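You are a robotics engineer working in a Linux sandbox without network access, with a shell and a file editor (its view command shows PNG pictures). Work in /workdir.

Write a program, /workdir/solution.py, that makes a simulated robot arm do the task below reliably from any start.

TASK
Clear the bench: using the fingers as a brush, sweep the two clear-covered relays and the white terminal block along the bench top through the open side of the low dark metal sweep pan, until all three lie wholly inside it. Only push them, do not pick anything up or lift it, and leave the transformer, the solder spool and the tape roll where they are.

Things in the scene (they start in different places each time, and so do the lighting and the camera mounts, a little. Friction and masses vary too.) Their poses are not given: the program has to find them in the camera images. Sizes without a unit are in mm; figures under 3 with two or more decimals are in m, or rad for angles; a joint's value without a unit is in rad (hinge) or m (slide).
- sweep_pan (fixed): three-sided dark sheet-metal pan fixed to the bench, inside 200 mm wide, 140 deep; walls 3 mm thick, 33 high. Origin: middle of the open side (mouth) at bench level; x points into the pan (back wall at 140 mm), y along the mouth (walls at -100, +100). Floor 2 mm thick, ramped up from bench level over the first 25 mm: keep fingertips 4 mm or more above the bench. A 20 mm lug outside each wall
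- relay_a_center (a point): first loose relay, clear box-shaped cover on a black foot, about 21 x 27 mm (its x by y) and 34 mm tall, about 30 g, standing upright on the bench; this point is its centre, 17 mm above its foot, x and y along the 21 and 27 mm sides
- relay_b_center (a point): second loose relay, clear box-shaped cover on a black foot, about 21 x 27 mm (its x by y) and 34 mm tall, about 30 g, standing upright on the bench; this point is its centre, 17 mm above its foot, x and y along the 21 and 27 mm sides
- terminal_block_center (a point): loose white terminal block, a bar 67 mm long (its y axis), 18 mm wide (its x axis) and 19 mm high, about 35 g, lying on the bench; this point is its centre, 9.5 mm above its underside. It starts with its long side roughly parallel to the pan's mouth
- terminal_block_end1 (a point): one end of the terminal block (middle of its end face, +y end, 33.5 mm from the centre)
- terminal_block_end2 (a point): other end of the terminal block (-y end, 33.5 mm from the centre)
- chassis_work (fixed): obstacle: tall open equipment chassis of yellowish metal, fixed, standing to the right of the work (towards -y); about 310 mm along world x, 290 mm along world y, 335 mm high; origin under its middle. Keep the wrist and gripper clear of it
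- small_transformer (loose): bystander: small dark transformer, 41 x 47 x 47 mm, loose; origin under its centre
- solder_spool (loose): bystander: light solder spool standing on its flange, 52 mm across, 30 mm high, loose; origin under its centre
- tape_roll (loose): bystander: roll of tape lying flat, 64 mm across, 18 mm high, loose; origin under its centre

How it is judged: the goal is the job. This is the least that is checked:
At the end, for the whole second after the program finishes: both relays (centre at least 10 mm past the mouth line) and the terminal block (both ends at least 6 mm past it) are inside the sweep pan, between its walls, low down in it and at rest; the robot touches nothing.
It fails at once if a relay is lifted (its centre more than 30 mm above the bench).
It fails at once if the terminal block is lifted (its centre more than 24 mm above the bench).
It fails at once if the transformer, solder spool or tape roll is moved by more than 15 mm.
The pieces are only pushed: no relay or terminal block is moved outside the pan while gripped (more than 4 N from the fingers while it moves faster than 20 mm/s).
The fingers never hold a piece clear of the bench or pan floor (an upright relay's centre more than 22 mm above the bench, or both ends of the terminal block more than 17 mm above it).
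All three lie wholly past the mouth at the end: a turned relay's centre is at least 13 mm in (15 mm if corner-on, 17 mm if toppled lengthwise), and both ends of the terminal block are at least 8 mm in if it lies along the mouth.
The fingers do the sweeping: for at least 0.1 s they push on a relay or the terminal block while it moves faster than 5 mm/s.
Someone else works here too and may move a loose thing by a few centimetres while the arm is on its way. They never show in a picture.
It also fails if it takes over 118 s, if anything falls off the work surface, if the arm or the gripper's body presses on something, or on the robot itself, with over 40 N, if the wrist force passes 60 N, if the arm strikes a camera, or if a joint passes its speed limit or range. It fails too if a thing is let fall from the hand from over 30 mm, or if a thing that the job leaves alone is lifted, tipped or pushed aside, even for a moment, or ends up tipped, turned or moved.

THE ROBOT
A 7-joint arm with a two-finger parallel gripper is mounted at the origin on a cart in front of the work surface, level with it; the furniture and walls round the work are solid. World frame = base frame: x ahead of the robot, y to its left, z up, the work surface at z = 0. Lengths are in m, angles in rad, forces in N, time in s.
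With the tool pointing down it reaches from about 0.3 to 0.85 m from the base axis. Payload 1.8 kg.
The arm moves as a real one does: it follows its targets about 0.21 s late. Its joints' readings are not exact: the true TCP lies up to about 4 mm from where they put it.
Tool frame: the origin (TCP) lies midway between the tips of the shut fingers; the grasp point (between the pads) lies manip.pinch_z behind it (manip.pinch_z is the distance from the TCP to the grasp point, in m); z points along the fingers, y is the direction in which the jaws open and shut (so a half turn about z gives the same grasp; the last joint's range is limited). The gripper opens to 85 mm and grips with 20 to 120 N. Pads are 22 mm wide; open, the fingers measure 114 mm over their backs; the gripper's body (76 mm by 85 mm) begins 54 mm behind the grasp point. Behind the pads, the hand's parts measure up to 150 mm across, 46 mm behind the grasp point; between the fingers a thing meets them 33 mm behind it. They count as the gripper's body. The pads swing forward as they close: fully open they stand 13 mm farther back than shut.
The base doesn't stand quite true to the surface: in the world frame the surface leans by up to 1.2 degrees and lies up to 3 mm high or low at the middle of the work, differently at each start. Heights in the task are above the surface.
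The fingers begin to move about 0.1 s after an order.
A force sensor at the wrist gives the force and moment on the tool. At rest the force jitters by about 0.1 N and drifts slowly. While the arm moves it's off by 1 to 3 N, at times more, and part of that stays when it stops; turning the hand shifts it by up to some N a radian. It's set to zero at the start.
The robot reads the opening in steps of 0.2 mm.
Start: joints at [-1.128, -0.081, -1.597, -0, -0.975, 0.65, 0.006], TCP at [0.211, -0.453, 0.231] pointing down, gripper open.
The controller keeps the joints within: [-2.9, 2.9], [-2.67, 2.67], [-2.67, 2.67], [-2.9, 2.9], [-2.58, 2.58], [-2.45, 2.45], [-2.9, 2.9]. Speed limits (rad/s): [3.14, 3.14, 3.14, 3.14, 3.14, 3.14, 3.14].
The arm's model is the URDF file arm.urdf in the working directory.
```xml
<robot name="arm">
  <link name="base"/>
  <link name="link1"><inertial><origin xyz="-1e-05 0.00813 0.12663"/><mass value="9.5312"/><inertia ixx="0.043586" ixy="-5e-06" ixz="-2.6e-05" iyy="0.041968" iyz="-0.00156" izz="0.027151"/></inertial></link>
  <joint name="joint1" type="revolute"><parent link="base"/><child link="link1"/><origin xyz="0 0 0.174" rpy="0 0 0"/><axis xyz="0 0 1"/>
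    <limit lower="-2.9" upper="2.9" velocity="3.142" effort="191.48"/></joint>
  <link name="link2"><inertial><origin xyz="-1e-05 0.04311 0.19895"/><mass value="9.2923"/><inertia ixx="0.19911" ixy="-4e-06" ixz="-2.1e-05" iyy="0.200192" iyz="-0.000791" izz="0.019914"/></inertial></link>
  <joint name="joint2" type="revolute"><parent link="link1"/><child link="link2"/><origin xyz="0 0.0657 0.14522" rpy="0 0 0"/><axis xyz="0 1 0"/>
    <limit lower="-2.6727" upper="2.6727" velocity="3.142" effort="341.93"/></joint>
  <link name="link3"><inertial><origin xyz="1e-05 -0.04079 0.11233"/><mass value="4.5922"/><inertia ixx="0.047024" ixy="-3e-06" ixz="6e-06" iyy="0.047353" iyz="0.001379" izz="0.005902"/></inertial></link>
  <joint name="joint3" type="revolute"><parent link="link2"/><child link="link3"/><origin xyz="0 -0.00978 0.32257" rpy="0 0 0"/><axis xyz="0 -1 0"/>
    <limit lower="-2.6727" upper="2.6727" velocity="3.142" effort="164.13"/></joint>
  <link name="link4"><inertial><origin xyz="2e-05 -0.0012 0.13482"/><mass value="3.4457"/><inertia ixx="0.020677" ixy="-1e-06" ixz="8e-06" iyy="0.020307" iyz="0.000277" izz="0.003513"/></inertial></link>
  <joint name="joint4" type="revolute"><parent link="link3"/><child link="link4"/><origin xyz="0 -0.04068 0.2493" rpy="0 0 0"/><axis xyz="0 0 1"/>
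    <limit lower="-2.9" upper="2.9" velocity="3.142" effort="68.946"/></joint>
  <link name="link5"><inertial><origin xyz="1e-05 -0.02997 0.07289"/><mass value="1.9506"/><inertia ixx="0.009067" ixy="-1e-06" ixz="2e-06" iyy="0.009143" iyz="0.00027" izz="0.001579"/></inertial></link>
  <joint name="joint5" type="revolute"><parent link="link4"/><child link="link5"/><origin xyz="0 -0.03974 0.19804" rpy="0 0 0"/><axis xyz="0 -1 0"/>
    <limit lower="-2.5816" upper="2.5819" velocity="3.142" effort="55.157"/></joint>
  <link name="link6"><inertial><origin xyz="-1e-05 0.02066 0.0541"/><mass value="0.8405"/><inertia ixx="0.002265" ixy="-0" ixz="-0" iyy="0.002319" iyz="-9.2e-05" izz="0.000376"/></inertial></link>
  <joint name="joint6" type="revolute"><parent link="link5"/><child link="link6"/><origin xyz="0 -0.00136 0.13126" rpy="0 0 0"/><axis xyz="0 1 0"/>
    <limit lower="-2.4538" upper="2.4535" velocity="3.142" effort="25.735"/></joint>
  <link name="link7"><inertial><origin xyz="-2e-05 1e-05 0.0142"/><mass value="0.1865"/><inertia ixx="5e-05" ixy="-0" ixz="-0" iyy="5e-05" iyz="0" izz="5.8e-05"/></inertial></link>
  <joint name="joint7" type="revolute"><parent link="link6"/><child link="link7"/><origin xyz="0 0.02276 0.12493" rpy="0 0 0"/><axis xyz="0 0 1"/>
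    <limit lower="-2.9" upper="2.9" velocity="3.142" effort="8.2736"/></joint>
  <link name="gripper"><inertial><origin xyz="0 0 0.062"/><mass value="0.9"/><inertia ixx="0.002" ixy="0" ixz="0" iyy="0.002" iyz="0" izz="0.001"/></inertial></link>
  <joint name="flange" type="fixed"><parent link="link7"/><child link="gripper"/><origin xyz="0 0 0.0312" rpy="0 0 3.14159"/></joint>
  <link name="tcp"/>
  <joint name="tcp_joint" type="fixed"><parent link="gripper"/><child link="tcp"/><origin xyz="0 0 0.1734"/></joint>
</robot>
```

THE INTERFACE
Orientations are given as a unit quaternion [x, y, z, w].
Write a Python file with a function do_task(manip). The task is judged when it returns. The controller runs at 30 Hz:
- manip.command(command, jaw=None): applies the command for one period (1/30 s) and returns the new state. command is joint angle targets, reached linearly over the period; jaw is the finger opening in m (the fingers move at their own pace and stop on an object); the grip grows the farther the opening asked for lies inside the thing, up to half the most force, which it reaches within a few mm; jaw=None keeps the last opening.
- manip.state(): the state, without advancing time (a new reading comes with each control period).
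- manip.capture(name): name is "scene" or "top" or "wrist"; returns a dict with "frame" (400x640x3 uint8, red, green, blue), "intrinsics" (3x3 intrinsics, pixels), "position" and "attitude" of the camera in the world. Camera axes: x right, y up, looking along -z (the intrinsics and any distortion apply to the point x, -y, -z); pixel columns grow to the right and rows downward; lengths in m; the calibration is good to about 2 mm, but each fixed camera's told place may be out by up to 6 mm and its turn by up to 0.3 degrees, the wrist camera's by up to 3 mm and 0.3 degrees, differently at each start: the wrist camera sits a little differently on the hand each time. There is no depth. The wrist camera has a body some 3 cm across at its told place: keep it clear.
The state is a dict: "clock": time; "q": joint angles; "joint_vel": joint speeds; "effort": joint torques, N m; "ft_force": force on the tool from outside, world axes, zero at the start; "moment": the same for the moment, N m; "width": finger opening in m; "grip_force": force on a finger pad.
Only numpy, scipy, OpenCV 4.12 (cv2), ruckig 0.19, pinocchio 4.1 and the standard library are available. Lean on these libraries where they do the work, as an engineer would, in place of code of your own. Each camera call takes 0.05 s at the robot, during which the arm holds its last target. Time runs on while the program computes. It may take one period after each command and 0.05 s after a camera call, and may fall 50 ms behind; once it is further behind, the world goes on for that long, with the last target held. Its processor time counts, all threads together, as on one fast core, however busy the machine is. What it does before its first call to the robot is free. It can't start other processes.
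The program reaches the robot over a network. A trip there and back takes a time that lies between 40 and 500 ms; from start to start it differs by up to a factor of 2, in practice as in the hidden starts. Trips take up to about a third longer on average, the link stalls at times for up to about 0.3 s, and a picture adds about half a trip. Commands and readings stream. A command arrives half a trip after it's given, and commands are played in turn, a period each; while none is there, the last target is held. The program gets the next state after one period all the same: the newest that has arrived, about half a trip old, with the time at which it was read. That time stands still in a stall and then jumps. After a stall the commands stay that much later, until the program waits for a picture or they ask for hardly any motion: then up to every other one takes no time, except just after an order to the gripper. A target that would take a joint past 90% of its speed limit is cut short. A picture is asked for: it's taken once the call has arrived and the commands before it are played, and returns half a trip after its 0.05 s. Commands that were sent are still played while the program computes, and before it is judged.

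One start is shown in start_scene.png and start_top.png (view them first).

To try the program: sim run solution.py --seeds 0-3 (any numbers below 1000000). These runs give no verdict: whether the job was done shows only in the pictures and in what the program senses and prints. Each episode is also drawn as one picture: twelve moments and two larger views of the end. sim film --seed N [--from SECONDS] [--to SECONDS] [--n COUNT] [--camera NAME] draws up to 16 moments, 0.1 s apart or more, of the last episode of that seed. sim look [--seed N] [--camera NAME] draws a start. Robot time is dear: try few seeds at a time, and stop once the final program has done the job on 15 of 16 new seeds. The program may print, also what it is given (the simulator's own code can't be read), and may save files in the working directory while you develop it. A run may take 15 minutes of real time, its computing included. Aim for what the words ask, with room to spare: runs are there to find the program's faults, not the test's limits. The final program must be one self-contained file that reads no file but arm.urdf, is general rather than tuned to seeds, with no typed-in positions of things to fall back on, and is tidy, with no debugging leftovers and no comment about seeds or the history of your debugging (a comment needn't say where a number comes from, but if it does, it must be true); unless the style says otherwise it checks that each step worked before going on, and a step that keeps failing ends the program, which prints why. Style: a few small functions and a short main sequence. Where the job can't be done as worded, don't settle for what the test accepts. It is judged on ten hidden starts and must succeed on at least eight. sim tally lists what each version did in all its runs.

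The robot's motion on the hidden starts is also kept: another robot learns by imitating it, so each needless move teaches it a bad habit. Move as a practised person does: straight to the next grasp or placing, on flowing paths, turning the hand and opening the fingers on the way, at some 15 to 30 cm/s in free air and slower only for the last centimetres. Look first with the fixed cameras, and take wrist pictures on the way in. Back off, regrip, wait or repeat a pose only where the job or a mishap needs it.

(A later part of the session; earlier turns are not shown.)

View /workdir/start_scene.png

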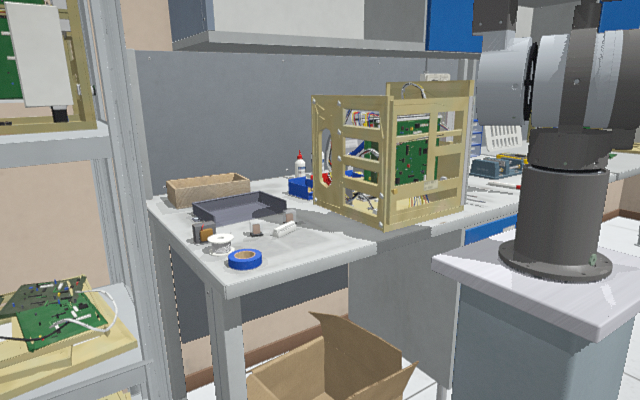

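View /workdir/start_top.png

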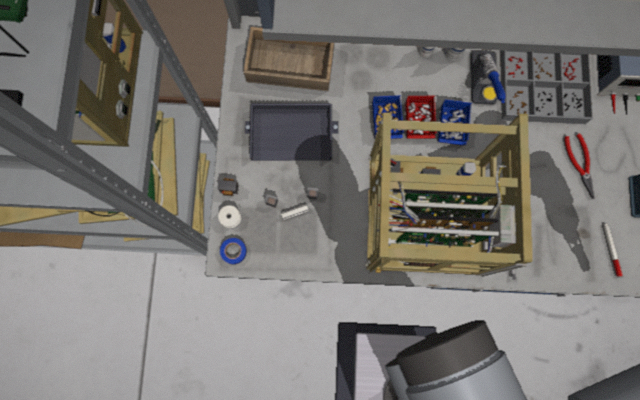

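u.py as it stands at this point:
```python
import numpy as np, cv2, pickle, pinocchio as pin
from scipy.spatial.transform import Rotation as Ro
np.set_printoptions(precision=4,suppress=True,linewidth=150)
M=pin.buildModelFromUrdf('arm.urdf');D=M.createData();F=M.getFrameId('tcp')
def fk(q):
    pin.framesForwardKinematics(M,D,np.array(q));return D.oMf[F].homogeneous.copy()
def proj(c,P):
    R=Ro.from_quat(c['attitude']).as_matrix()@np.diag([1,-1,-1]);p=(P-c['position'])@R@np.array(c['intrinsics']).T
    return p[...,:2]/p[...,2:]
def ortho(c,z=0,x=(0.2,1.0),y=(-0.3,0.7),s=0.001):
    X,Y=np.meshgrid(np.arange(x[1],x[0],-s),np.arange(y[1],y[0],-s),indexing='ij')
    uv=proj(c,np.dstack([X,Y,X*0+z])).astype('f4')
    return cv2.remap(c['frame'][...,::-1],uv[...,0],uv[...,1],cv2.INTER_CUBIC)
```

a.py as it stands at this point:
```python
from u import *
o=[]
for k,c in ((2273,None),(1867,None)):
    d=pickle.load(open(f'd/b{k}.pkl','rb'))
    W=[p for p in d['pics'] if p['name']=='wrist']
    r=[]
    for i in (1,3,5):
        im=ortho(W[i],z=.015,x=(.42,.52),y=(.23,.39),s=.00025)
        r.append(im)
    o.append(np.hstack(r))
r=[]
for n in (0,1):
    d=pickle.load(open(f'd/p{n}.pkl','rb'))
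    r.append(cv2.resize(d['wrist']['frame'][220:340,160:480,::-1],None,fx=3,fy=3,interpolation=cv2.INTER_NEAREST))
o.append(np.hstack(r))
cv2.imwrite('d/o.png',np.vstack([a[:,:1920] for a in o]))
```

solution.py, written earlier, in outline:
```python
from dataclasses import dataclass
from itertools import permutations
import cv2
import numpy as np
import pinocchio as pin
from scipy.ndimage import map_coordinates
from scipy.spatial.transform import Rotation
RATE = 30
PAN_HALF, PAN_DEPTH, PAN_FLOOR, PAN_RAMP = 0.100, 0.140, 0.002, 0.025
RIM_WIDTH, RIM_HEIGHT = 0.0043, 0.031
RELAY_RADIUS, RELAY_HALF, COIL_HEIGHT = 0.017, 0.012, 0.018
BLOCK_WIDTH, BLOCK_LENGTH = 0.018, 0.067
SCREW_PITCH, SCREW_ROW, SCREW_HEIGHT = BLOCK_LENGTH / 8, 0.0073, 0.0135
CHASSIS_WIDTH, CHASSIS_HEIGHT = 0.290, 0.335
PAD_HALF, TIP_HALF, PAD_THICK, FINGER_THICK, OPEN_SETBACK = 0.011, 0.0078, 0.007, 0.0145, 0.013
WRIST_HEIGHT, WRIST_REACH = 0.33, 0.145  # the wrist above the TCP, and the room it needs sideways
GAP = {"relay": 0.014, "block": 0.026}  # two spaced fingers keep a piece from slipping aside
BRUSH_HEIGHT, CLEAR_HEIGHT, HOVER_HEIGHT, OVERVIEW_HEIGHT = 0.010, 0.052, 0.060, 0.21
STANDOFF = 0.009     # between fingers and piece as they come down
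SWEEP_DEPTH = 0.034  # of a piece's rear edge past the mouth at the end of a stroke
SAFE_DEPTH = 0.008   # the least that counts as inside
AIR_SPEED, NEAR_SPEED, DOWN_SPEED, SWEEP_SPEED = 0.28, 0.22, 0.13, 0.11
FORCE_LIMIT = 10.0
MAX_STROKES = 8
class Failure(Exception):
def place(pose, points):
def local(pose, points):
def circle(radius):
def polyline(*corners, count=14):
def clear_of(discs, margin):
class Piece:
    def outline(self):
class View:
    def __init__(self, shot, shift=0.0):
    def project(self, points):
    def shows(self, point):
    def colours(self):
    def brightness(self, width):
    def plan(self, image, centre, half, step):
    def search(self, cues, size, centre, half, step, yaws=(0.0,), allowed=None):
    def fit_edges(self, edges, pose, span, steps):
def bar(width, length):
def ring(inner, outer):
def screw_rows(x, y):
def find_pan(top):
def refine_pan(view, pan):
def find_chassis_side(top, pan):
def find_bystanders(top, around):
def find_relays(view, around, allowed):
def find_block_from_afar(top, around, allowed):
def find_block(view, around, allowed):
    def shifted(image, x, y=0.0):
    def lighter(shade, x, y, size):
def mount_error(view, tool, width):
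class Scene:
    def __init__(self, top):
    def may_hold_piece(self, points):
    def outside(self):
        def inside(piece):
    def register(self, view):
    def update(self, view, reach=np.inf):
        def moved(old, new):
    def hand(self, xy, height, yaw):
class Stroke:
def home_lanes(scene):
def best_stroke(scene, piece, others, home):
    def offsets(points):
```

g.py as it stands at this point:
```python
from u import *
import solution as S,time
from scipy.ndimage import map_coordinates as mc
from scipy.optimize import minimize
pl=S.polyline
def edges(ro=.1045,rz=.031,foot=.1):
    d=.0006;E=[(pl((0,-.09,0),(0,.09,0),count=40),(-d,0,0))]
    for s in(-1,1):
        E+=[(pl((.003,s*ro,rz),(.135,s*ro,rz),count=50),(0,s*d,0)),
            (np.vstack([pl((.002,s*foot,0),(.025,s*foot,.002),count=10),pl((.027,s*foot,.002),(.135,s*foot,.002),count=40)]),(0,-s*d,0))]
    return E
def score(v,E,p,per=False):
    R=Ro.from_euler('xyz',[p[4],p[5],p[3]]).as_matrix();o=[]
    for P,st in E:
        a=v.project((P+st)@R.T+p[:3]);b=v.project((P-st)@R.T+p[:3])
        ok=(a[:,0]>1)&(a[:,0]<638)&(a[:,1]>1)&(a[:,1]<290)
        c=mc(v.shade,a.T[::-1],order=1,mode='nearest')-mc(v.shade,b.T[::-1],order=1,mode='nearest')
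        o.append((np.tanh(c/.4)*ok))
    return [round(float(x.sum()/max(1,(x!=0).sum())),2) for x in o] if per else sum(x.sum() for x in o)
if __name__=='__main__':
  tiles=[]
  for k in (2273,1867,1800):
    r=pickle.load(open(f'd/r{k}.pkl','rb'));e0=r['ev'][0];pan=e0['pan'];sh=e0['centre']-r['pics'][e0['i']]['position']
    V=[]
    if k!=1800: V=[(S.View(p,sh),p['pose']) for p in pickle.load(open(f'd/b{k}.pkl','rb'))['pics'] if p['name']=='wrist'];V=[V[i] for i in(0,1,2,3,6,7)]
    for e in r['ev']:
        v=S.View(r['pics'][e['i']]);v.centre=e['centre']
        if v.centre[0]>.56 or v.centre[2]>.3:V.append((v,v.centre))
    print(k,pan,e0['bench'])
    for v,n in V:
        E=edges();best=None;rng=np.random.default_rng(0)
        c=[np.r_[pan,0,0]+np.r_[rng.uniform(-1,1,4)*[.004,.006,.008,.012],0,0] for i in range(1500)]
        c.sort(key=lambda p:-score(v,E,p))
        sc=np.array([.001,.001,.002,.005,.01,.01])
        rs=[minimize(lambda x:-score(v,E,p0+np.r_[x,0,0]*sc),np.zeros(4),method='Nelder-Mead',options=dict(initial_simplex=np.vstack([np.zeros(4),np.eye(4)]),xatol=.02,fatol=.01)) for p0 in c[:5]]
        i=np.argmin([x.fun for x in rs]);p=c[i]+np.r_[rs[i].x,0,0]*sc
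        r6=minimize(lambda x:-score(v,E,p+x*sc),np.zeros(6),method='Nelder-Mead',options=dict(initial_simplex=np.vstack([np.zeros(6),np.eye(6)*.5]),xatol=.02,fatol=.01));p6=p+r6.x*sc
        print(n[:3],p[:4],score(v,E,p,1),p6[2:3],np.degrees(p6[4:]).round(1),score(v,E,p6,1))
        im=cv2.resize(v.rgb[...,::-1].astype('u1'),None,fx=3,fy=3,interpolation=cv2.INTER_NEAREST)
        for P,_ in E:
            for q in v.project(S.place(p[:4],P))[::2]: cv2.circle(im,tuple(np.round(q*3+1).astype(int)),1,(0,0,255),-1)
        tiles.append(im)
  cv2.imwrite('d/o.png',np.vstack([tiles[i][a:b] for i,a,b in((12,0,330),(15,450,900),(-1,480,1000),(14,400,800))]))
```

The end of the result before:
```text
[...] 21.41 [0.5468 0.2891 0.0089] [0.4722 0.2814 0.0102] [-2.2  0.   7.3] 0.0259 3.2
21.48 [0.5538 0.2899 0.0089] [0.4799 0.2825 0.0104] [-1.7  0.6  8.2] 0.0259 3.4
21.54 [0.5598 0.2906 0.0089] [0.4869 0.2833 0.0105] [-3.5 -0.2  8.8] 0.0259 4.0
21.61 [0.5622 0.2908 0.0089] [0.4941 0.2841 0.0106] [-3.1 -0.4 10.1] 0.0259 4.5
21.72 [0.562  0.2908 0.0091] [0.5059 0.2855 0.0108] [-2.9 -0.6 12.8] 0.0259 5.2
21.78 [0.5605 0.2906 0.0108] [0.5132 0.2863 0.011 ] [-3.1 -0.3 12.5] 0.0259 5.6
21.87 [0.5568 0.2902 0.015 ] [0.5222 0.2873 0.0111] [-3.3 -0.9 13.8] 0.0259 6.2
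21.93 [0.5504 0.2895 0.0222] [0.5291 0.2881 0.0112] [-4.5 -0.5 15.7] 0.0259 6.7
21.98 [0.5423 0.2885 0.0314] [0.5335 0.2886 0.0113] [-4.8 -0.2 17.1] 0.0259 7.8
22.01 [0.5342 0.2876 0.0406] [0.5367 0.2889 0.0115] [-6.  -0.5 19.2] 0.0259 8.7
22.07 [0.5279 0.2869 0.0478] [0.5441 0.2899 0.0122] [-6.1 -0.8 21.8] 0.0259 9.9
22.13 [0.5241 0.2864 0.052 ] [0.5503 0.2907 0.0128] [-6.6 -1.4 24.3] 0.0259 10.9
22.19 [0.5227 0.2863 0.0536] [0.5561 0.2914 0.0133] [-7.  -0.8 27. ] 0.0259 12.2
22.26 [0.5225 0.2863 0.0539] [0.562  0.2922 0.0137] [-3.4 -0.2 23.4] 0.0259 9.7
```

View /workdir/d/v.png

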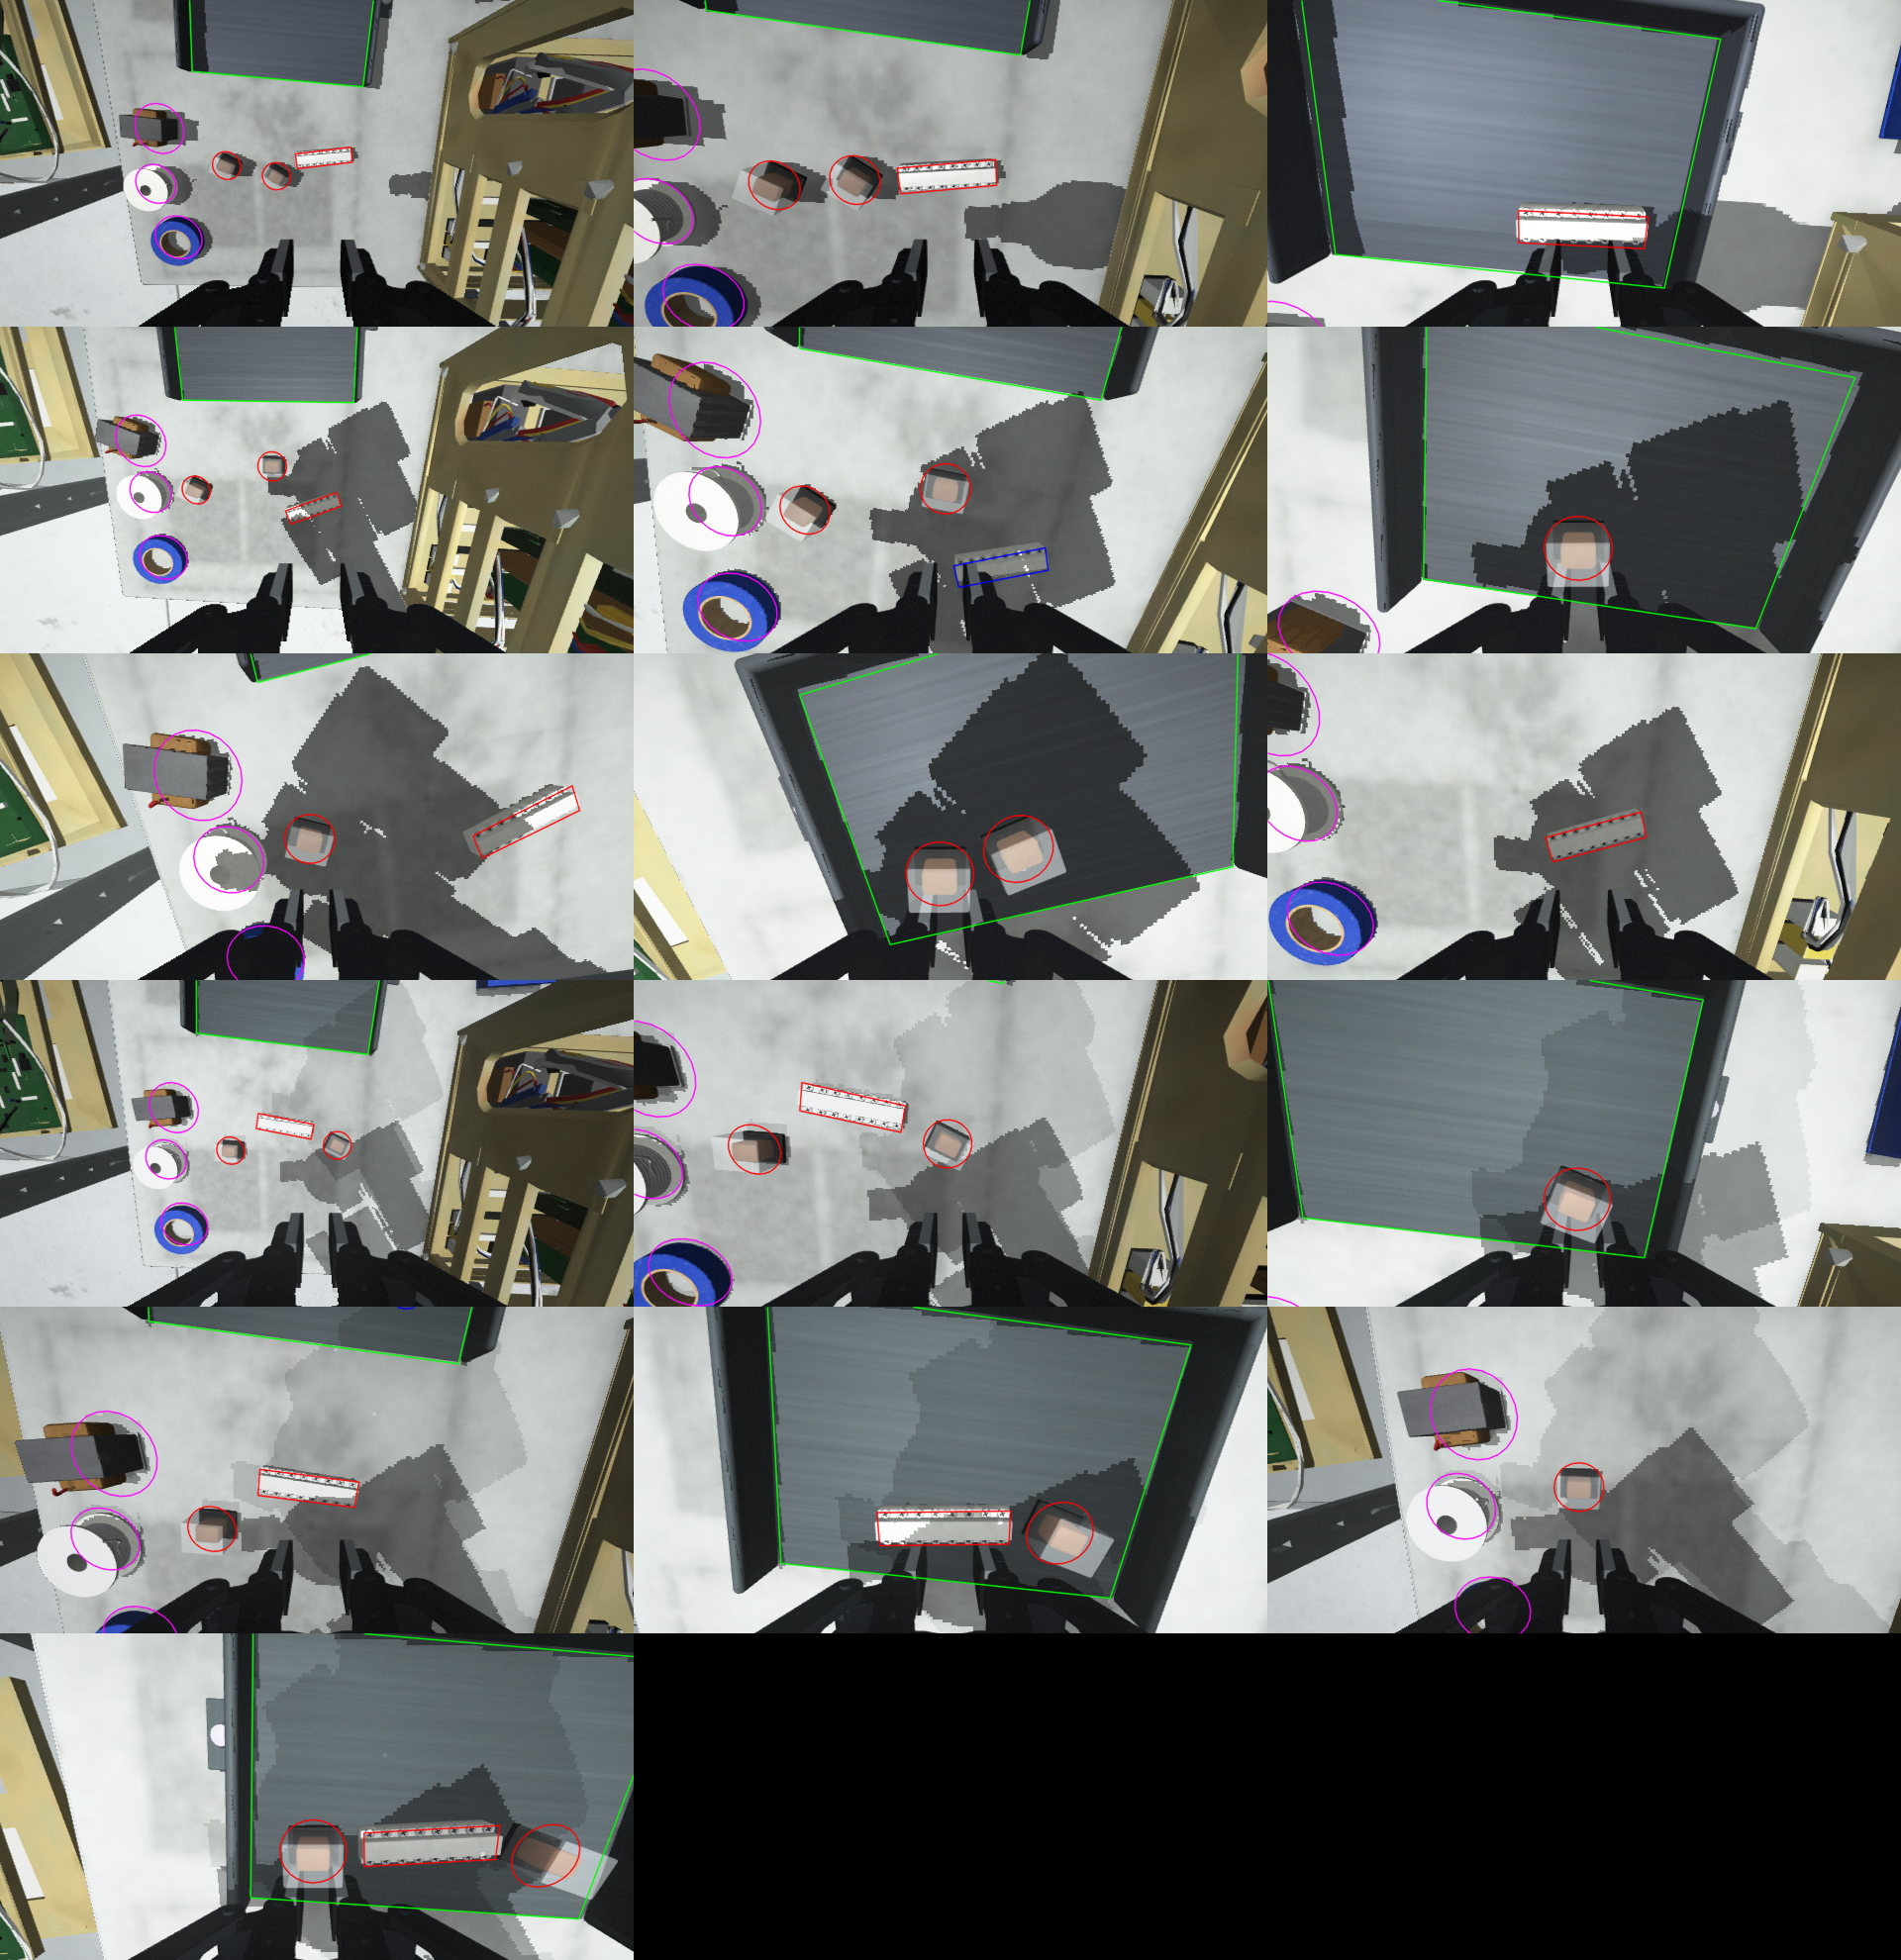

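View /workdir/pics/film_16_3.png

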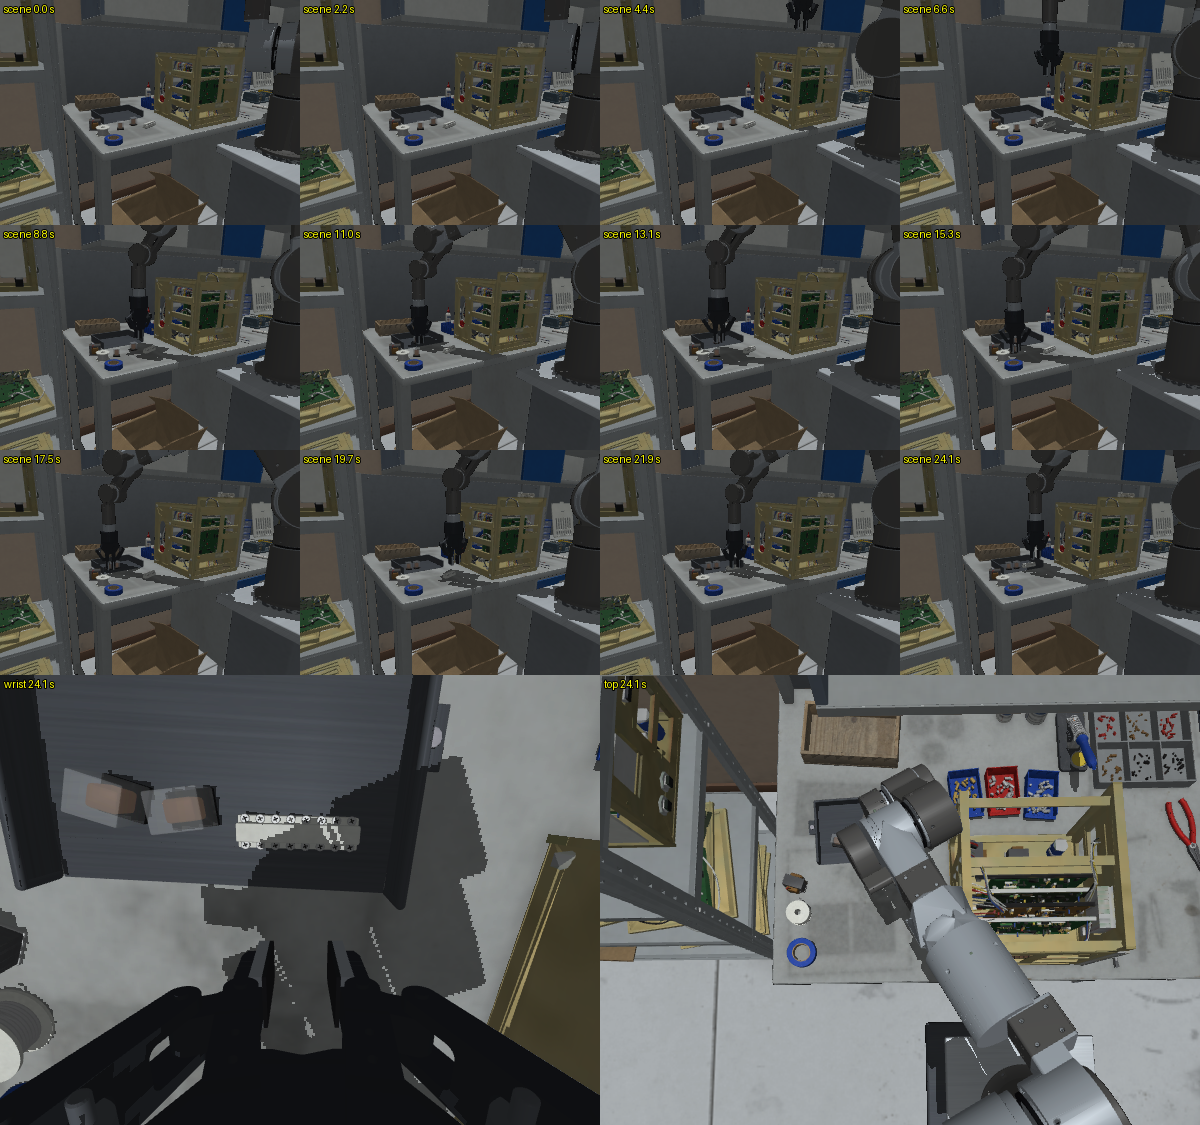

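```bash
cd /workdir; cat > a.py <<'E'
from u import *
import solution as S
r=pickle.load(open('d/r2230.pkl','rb'));p=r['pics'][1];T=fk(p['s']['q'])
m=S.mount_error(S.View(p),pin.SE3(T),p['s']['width']);v=S.View(p,T[:3,:3]@m)
def pl(v,P): return cv2.remap(v.rgb[...,::-1],v.project(P).astype('f4'),None,cv2.INTER_CUBIC).clip(0,255)
X,Z=np.meshgrid(np.arange(-.02,.02,.0001),np.arange(-.063,-.003,.0001));o=[]
for s in(-1,1):
    im=(np.sqrt(pl(v,np.dstack([X,X*0+s*.0427,Z])@T[:3,:3].T+T[:3,3])/255)*255).astype('u1')
    for x in(90,310):cv2.line(im,(x,0),(x,600),(0,255,0))
    for z in range(0,600,100):cv2.line(im,(0,z),(400,z),(0,0,255))
    o.append(im)
r=pickle.load(open('d/r1800.pkl','rb'));a=r['pics'][r['ev'][3]['i']]['frame'][130:230,450:600,::-1]
o.append(cv2.resize(a,None,fx=6,fy=6,interpolation=cv2.INTER_CUBIC))
top=np.hstack(o);o=[]
for k,i,b in((2230,2,(0,0)),(2230,4,(230,160)),(2230,6,(350,160)),(1867,2,(230,160))):
    if b==(0,0):continue
    r=pickle.load(open(f'd/r{k}.pkl','rb'));o.append(cv2.resize(r['pics'][r['ev'][i]['i']]['frame'][b[1]:b[1]+130,b[0]:b[0]+170,::-1],(566,433),interpolation=cv2.INTER_CUBIC))
cv2.imwrite('d/o.png',np.vstack([top[:,:1698],np.hstack(o)]))
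import glob
for f in sorted(glob.glob('d/r*.pkl')):
    r=pickle.load(open(f,'rb'))
    for e in r['ev']:
        p=r['pics'][e['i']]
        if e['centre'][2]<.17:
            T=fk(p['s']['q']);tcp=p['position']-T[:3,:3]@[.0703,-.0011,-.1425]
            c=min([(np.linalg.norm(x[1][:2]-tcp[:2]),x) for x in e['pieces']],key=lambda a:a[0])[1]
            print(f,c[0],(T[:3,:3].T@(c[1][:3]-tcp)*1e3).round(1), c[1][3])
E
python3 a.py
```

View /workdir/d/o.png

```text
d/r1800.pkl relay [19.  -2.6  8.2] 0.0
d/r1800.pkl relay [19.3 -5.   9.4] 0.0
d/r1824.pkl relay [19.  -2.7  7.9] 0.0
d/r1824.pkl relay [18.6 -3.   7.9] 0.0
d/r1824.pkl block [17.6  1.5  8. ] -0.06981317007977318
d/r1867.pkl block [14.9 -0.8 12.4] 0.0
d/r2090.pkl block [17.2 -1.7  9.4] 0.13962634015954636
d/r2090.pkl relay [19.1 -4.9  7.7] 0.0
d/r2090.pkl relay [18.7  5.9  8. ] 0.0
d/r2230.pkl relay [18.3 -3.2  8.4] 0.0
d/r2230.pkl block [17.7 -3.1  7.8] 0.06981317007977318
d/r2230.pkl relay [19.1 -1.5  7.5] 0.0
d/r2273.pkl relay [19.5 -5.   8.5] 0.0
d/r2273.pkl block [18.5  4.1  7.4] 0.22872109527920617
d/r2273.pkl relay [19.4 -1.5  8.4] 0.0
```

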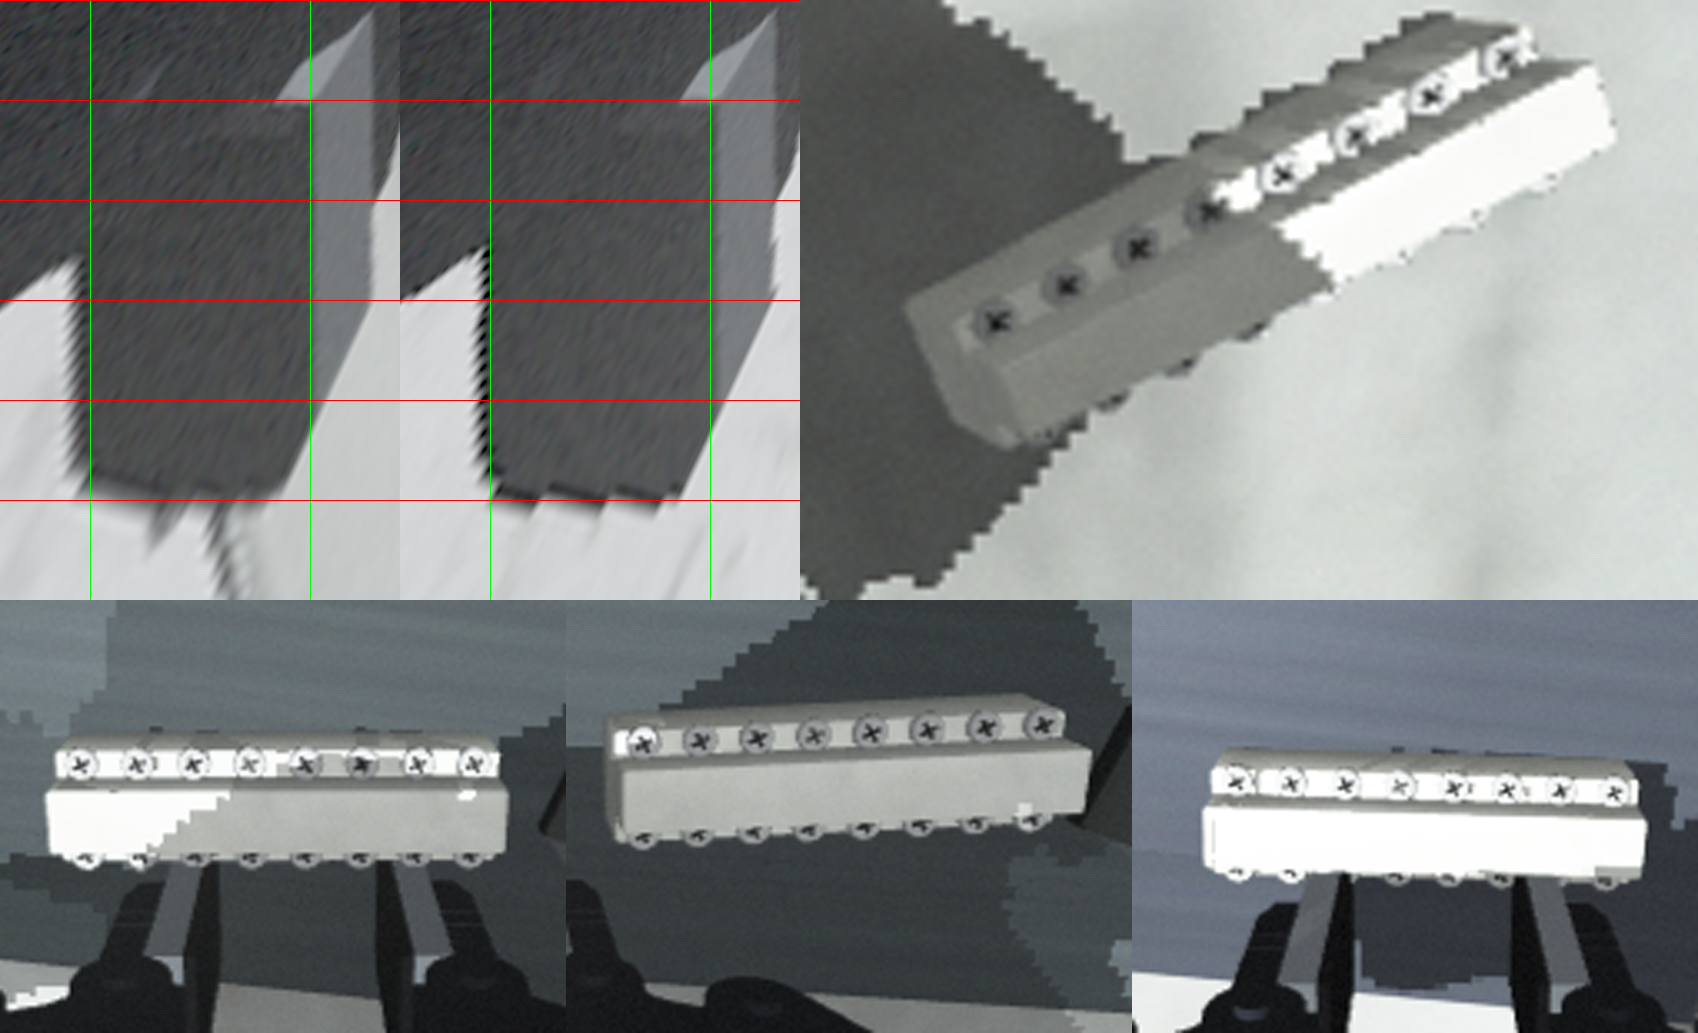

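```bash
cd /workdir; cat > g2.py <<'E'
from g import *
import glob,sys,os
def load(f):
    r=pickle.load(open(f,'rb'));V=[]
    for e in r['ev']:
        v=S.View(r['pics'][e['i']]);v.centre=e['centre'];V.append((v,e))
    return V
def truth(f):
    V=load(f);pan=V[0][1]['pan'];E=edges(.1043)
    E=E+[(pl((.14,-.09,.002),(.14,.09,.002),count=40),(-.0006,0,0))]
    W=[v for v,e in V if v.centre[0]>.56 or v.centre[2]>.3]
    sc=np.array([.001,.001,.002,.005,.01,.01]);rng=np.random.default_rng(0);rs=[]
    for i in range(14):
        p=np.r_[pan,0,0]+rng.normal(size=6)*sc*[.5,.7,1,.5,.7,.7]
        r=minimize(lambda x:-sum(score(v,E,p+x*sc) for v in W),np.zeros(6),method='Nelder-Mead',options=dict(initial_simplex=np.vstack([np.zeros(6),np.eye(6)*.7]),xatol=.03,fatol=.05));rs.append((r.fun,p+r.x*sc))
    p=min(rs,key=lambda a:a[0])[1];return p
if __name__=='__main__':
  T=pickle.load(open('d/truth.pk','rb')) if os.path.exists('d/truth.pk') else {}
  for f in sorted(glob.glob('d/r*.pkl')):
    if f not in T:T[f]=truth(f)
    p=T[f];V=load(f);print(f,'overview',V[0][1]['pan'],'truth',p[:4],np.degrees(p[4:]).round(2))
  pickle.dump(T,open('d/truth.pk','wb'))
E
python3 g2.py
cat > a.py <<'E'
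from g2 import *
o=[]
for f in ('d/r1800.pkl','d/r2090.pkl','d/r2230.pkl','d/r1824.pkl'):
    v,e=load(f)[0];im=cv2.resize(v.rgb[0:100,160:440,::-1].astype('u1'),None,fx=6,fy=6,interpolation=cv2.INTER_NEAREST)
    for P,_ in edges(.1043):
        for q in v.project(S.place(e['pan'],P))[::2]: cv2.circle(im,tuple(np.round((q-[160,0])*6+2.5).astype(int)),1,(0,0,255),-1)
    o.append(im[60:560])
cv2.imwrite('d/o.png',np.vstack(o))
E
python3 a.py
```

View /workdir/d/o.png

```text
d/r1800.pkl overview [ 0.539   0.336  -0.0011  0.0566] truth [ 0.5392  0.3359 -0.0008  0.0601] [ 0.26 -1.37]
d/r1824.pkl overview [ 0.5643  0.3505  0.0012 -0.0124] truth [ 0.5647  0.3514  0.0014 -0.0143] [1.08 0.2 ]
d/r1867.pkl overview [ 0.5453  0.3364  0.0017 -0.0636] truth [ 0.5459  0.3361 -0.0001 -0.0627] [ 2.64 -0.2 ]
d/r2090.pkl overview [ 0.5544  0.3388 -0.      0.008 ] truth [0.5548 0.3388 0.0011 0.0102] [0.27 0.75]
d/r2230.pkl overview [ 0.5687  0.3434  0.0001 -0.0608] truth [ 0.5692  0.3435  0.0013 -0.0576] [-0.23  0.64]
d/r2273.pkl overview [0.5532 0.3557 0.     0.1496] truth [ 0.5548  0.3553 -0.0009  0.1482] [0.1  1.34]
```

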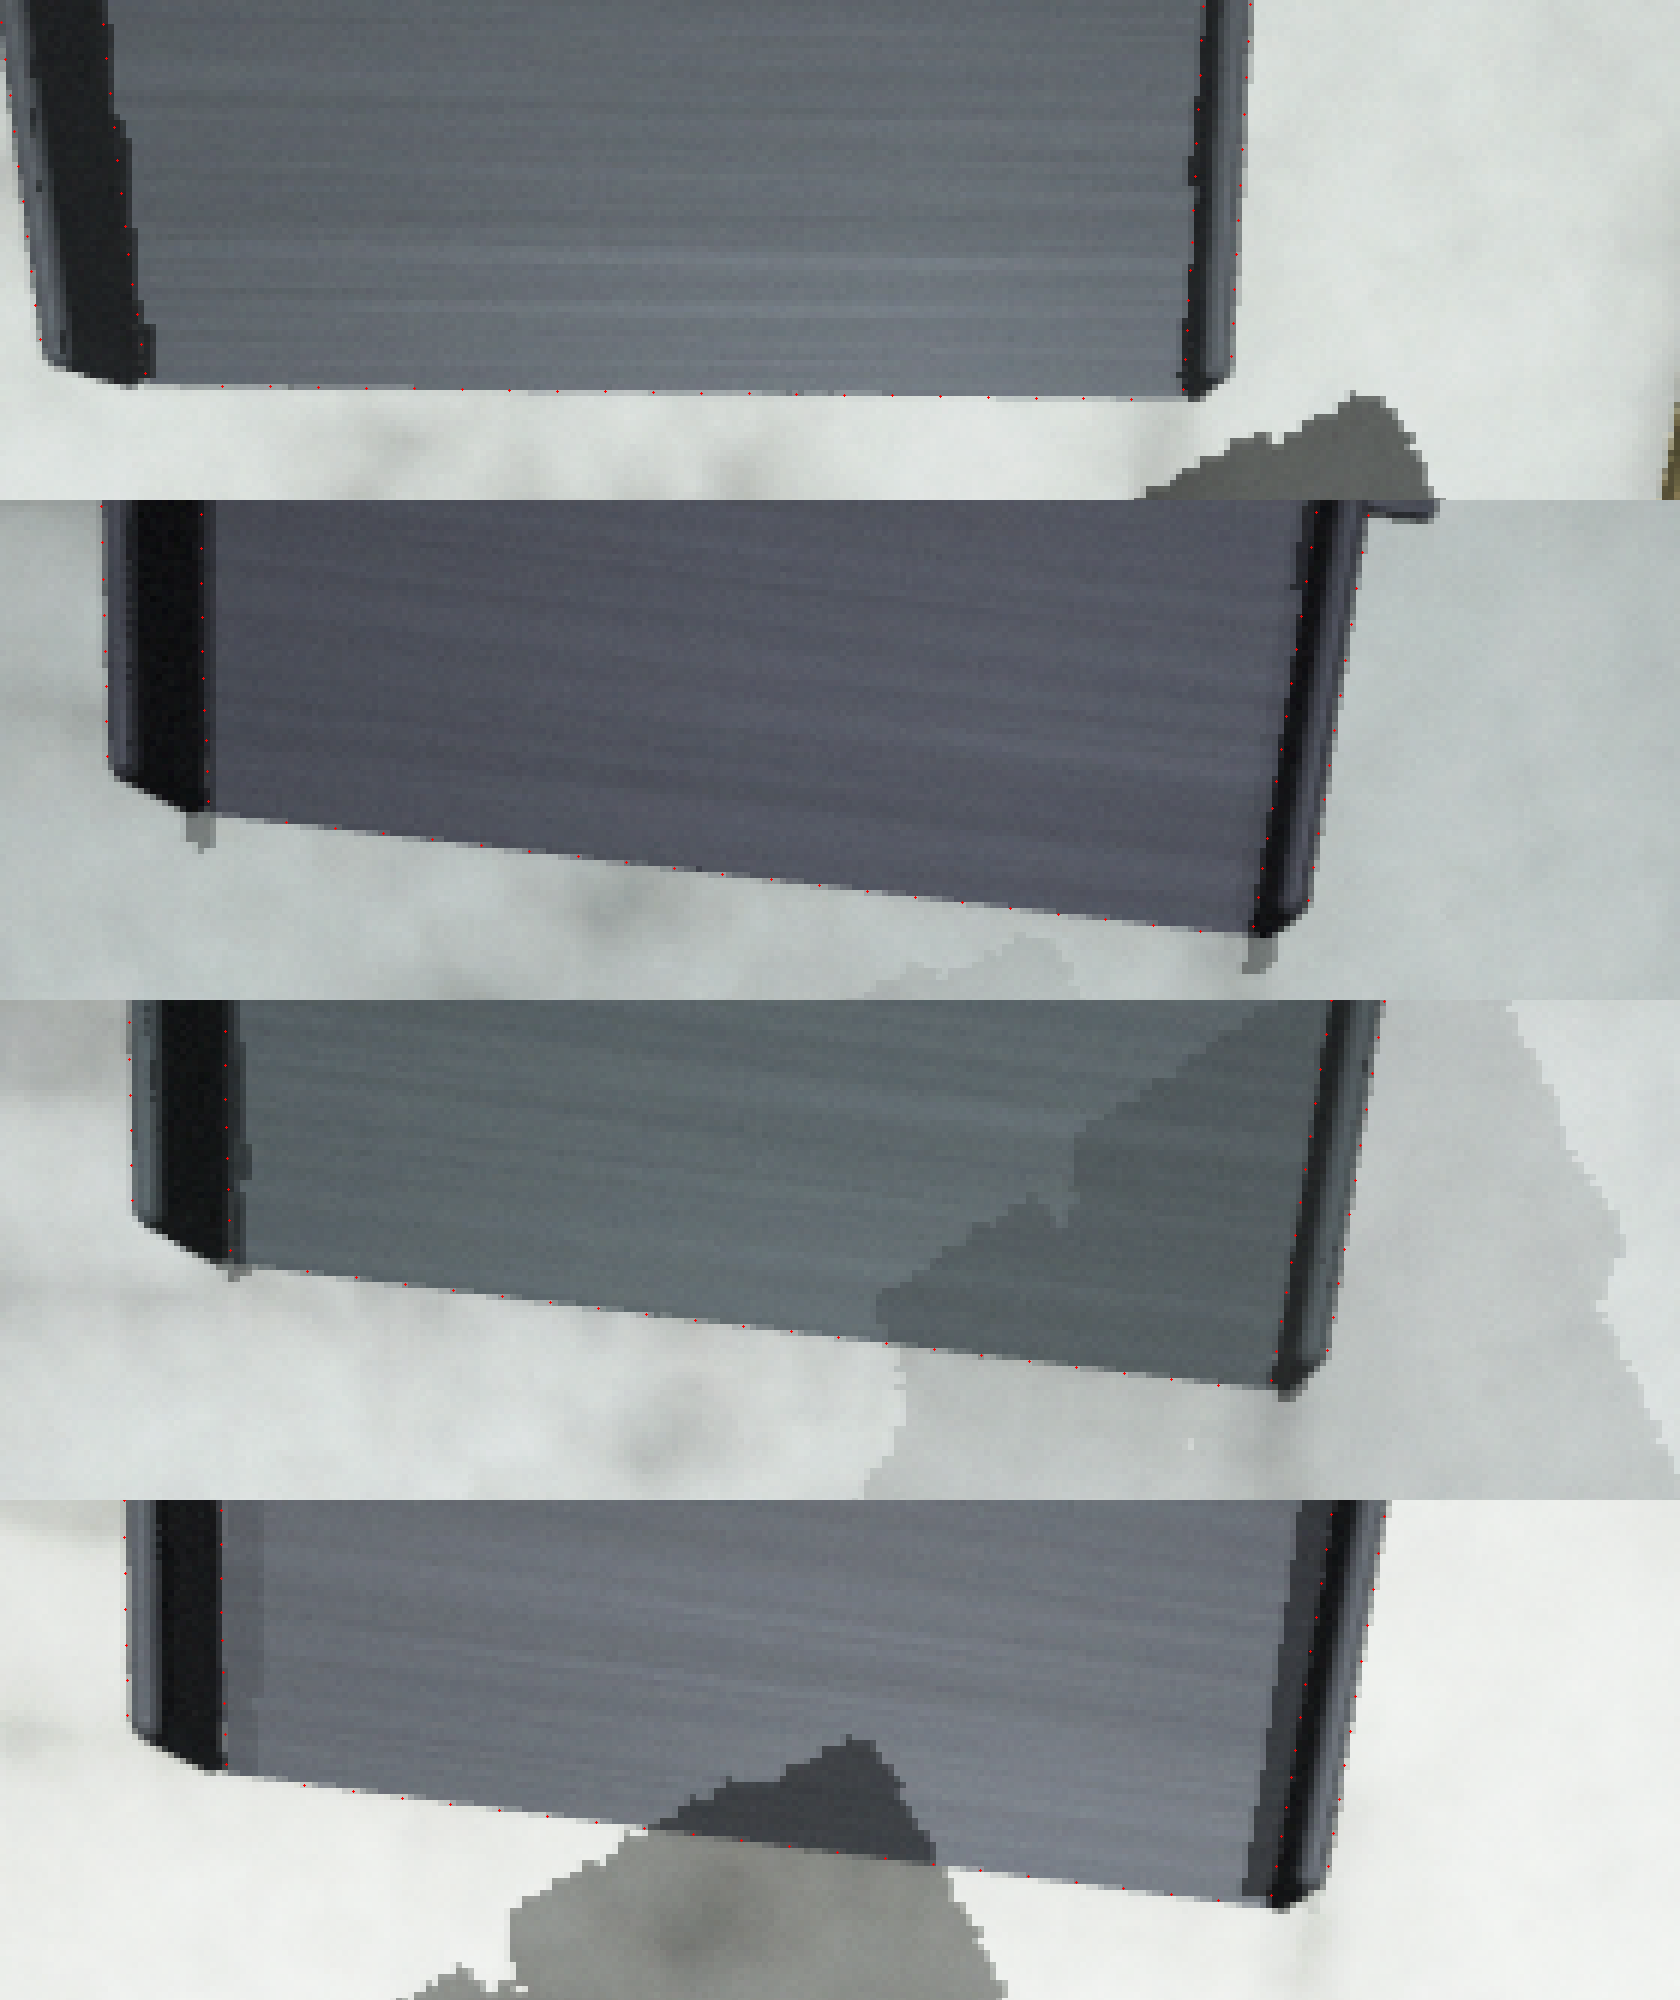

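```bash
cd /workdir; cat > k.py <<'E'
from g2 import *
T=pickle.load(open('d/truth.pk','rb'))
def meas(v,pose,sig=1.0,ks=5,pw=1,H=.0115,P=.008375):
    grey=cv2.GaussianBlur(np.exp(v.shade),None,.5)
    filled=cv2.morphologyEx(grey,cv2.MORPH_CLOSE,np.ones((ks,ks),np.uint8))
    dark=cv2.GaussianBlur(((filled-grey)/filled)**pw,None,sig)
    w=np.arange(-.0024,.00241,.0002);g=np.stack(np.meshgrid(w,w,[0]),-1).reshape(-1,3)
    c=np.array([(x,(i-3.5)*P,H) for x in(-.0073,.0073) for i in range(8)]);c0=c.copy()
    for it in range(4):
        px=v.project(S.place(pose,(c[:,None]+g).reshape(-1,3)))
        d=mc(dark,px.T[::-1],order=1).reshape(16,-1)*np.exp(-(g**2).sum(1)/2/.0013**2)
        d=d**2
        c=c+d@g/d.sum(1)[:,None]
    wt=np.sqrt(d.sum(1));wt=(wt/np.median(wt)).clip(0,1)
    A=np.c_[c0[:,1],c0[:,0]>0,c0[:,0]<0]
    for it in range(3):
        x=np.linalg.lstsq(A*wt[:,None],c[:,1]*wt,rcond=None)[0];res=c[:,1]-A@x;wt=wt/np.sqrt(1+(res/.0004)**2)
    h=v.centre[2]-pose[2]-H
    return pose[2]+h*(1-1/x[0]),res
if __name__=='__main__':
 for kw in (dict(),dict(pw=2),dict(sig=.6,ks=7),dict(sig=1.4,ks=7,pw=2)):
  E=[];R=[]
  for f in sorted(glob.glob('d/r*.pkl')):
    if f not in T: continue
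    p=T[f];Rm=Ro.from_euler('xyz',[np.clip(p[4],-.021,.021),p[5],p[3]]).as_matrix();o=[]
    for v,e in load(f):
        for kind,pose,seen in e['pieces']:
            if kind=='block' and seen and .18<v.centre[2]<.24:
                z=p[2]-(Rm[:2,2]@(pose[:2]-p[:2]));m,res=meas(v,pose,**kw);o.append((round(z*1e3,1).item(),round((m-z)*1e3,1).item(),round(res.std()*1e3,2).item(),round((pose[1]-v.centre[1])*1e3)));E.append(m-z);R.append(res)
    print(f,o)
  print(kw,np.mean(E)*1e3,np.std(E)*1e3,(np.median(R,0)*1e3).round(2))
E
python3 k.py
```

```text
d/r1800.pkl [(-4.0, 2.9, 0.57, -132), (-4.0, 2.8, 0.06, -18)]
d/r1824.pkl [(2.9, -6.0, 0.53, 121), (2.9, 2.1, 0.06, 64), (2.9, 1.6, 0.06, 4)]
d/r1867.pkl [(-1.7, 3.5, 0.1, -7)]
d/r2090.pkl [(1.7, 2.2, 0.11, -13)]
d/r2230.pkl [(2.4, 1.2, 0.08, 53), (2.4, 1.4, 0.14, 2)]
d/r2273.pkl [(1.5, 0.4, 0.05, 33), (1.2, 0.8, 0.08, 5)]
{} 1.1709204839102472 2.4382810747612944 [ 0.05 -0.04  0.    0.02 -0.02 -0.02  0.01  0.03  0.    0.01 -0.04  0.01 -0.05 -0.    0.02  0.01]
d/r1800.pkl [(-4.0, 2.8, 0.52, -132), (-4.0, 3.0, 0.07, -18)]
d/r1824.pkl [(2.9, -1.8, 0.76, 121), (2.9, 2.5, 0.05, 64), (2.9, 1.7, 0.07, 4)]
d/r1867.pkl [(-1.7, 3.5, 0.11, -7)]
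d/r2090.pkl [(1.7, 2.5, 0.1, -13)]
d/r2230.pkl [(2.4, 1.7, 0.07, 53), (2.4, 1.8, 0.13, 2)]
d/r2273.pkl [(1.5, 0.6, 0.05, 33), (1.2, 1.0, 0.07, 5)]
{'pw': 2} 1.7564558064904852 1.3843321579808268 [ 0.05  0.02  0.01  0.01 -0.01 -0.03  0.02  0.01 -0.02 -0.01 -0.05  0.02 -0.07 -0.    0.03  0.01]
d/r1800.pkl [(-4.0, 3.1, 0.67, -132), (-4.0, 2.9, 0.05, -18)]
d/r1824.pkl [(2.9, -7.1, 0.62, 121), (2.9, 2.2, 0.07, 64), (2.9, 1.7, 0.06, 4)]
d/r1867.pkl [(-1.7, 3.6, 0.06, -7)]
d/r2090.pkl [(1.7, 2.5, 0.11, -13)]
d/r2230.pkl [(2.4, 1.6, 0.06, 53), (2.4, 1.7, 0.09, 2)]
d/r2273.pkl [(1.5, 0.5, 0.05, 33), (1.2, 0.9, 0.08, 5)]
{'sig': 0.6, 'ks': 7} 1.234729684637312 2.7804233032010064 [ 0.05 -0.01 -0.    0.01 -0.03 -0.04  0.01  0.03 -0.02  0.01 -0.06  0.03 -0.05  0.01  0.03  0.  ]
d/r1800.pkl [(-4.0, 2.7, 0.52, -132), (-4.0, 2.9, 0.06, -18)]
d/r1824.pkl [(2.9, -3.0, 0.6, 121), (2.9, 2.1, 0.08, 64), (2.9, 1.5, 0.06, 4)]
d/r1867.pkl [(-1.7, 3.4, 0.09, -7)]
d/r2090.pkl [(1.7, 2.3, 0.11, -13)]
d/r2230.pkl [(2.4, 1.3, 0.09, 53), (2.4, 1.3, 0.13, 2)]
d/r2273.pkl [(1.5, 0.3, 0.06, 33), (1.2, 0.8, 0.08, 5)]
{'sig': 1.4, 'ks': 7, 'pw': 2} 1.4180363668657947 1.6531455557919204 [ 0.04 -0.01  0.01  0.02 -0.03 -0.04  0.03  0.03 -0.03 -0.02 -0.05  0.01 -0.07  0.01  0.05 -0.  ]
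```

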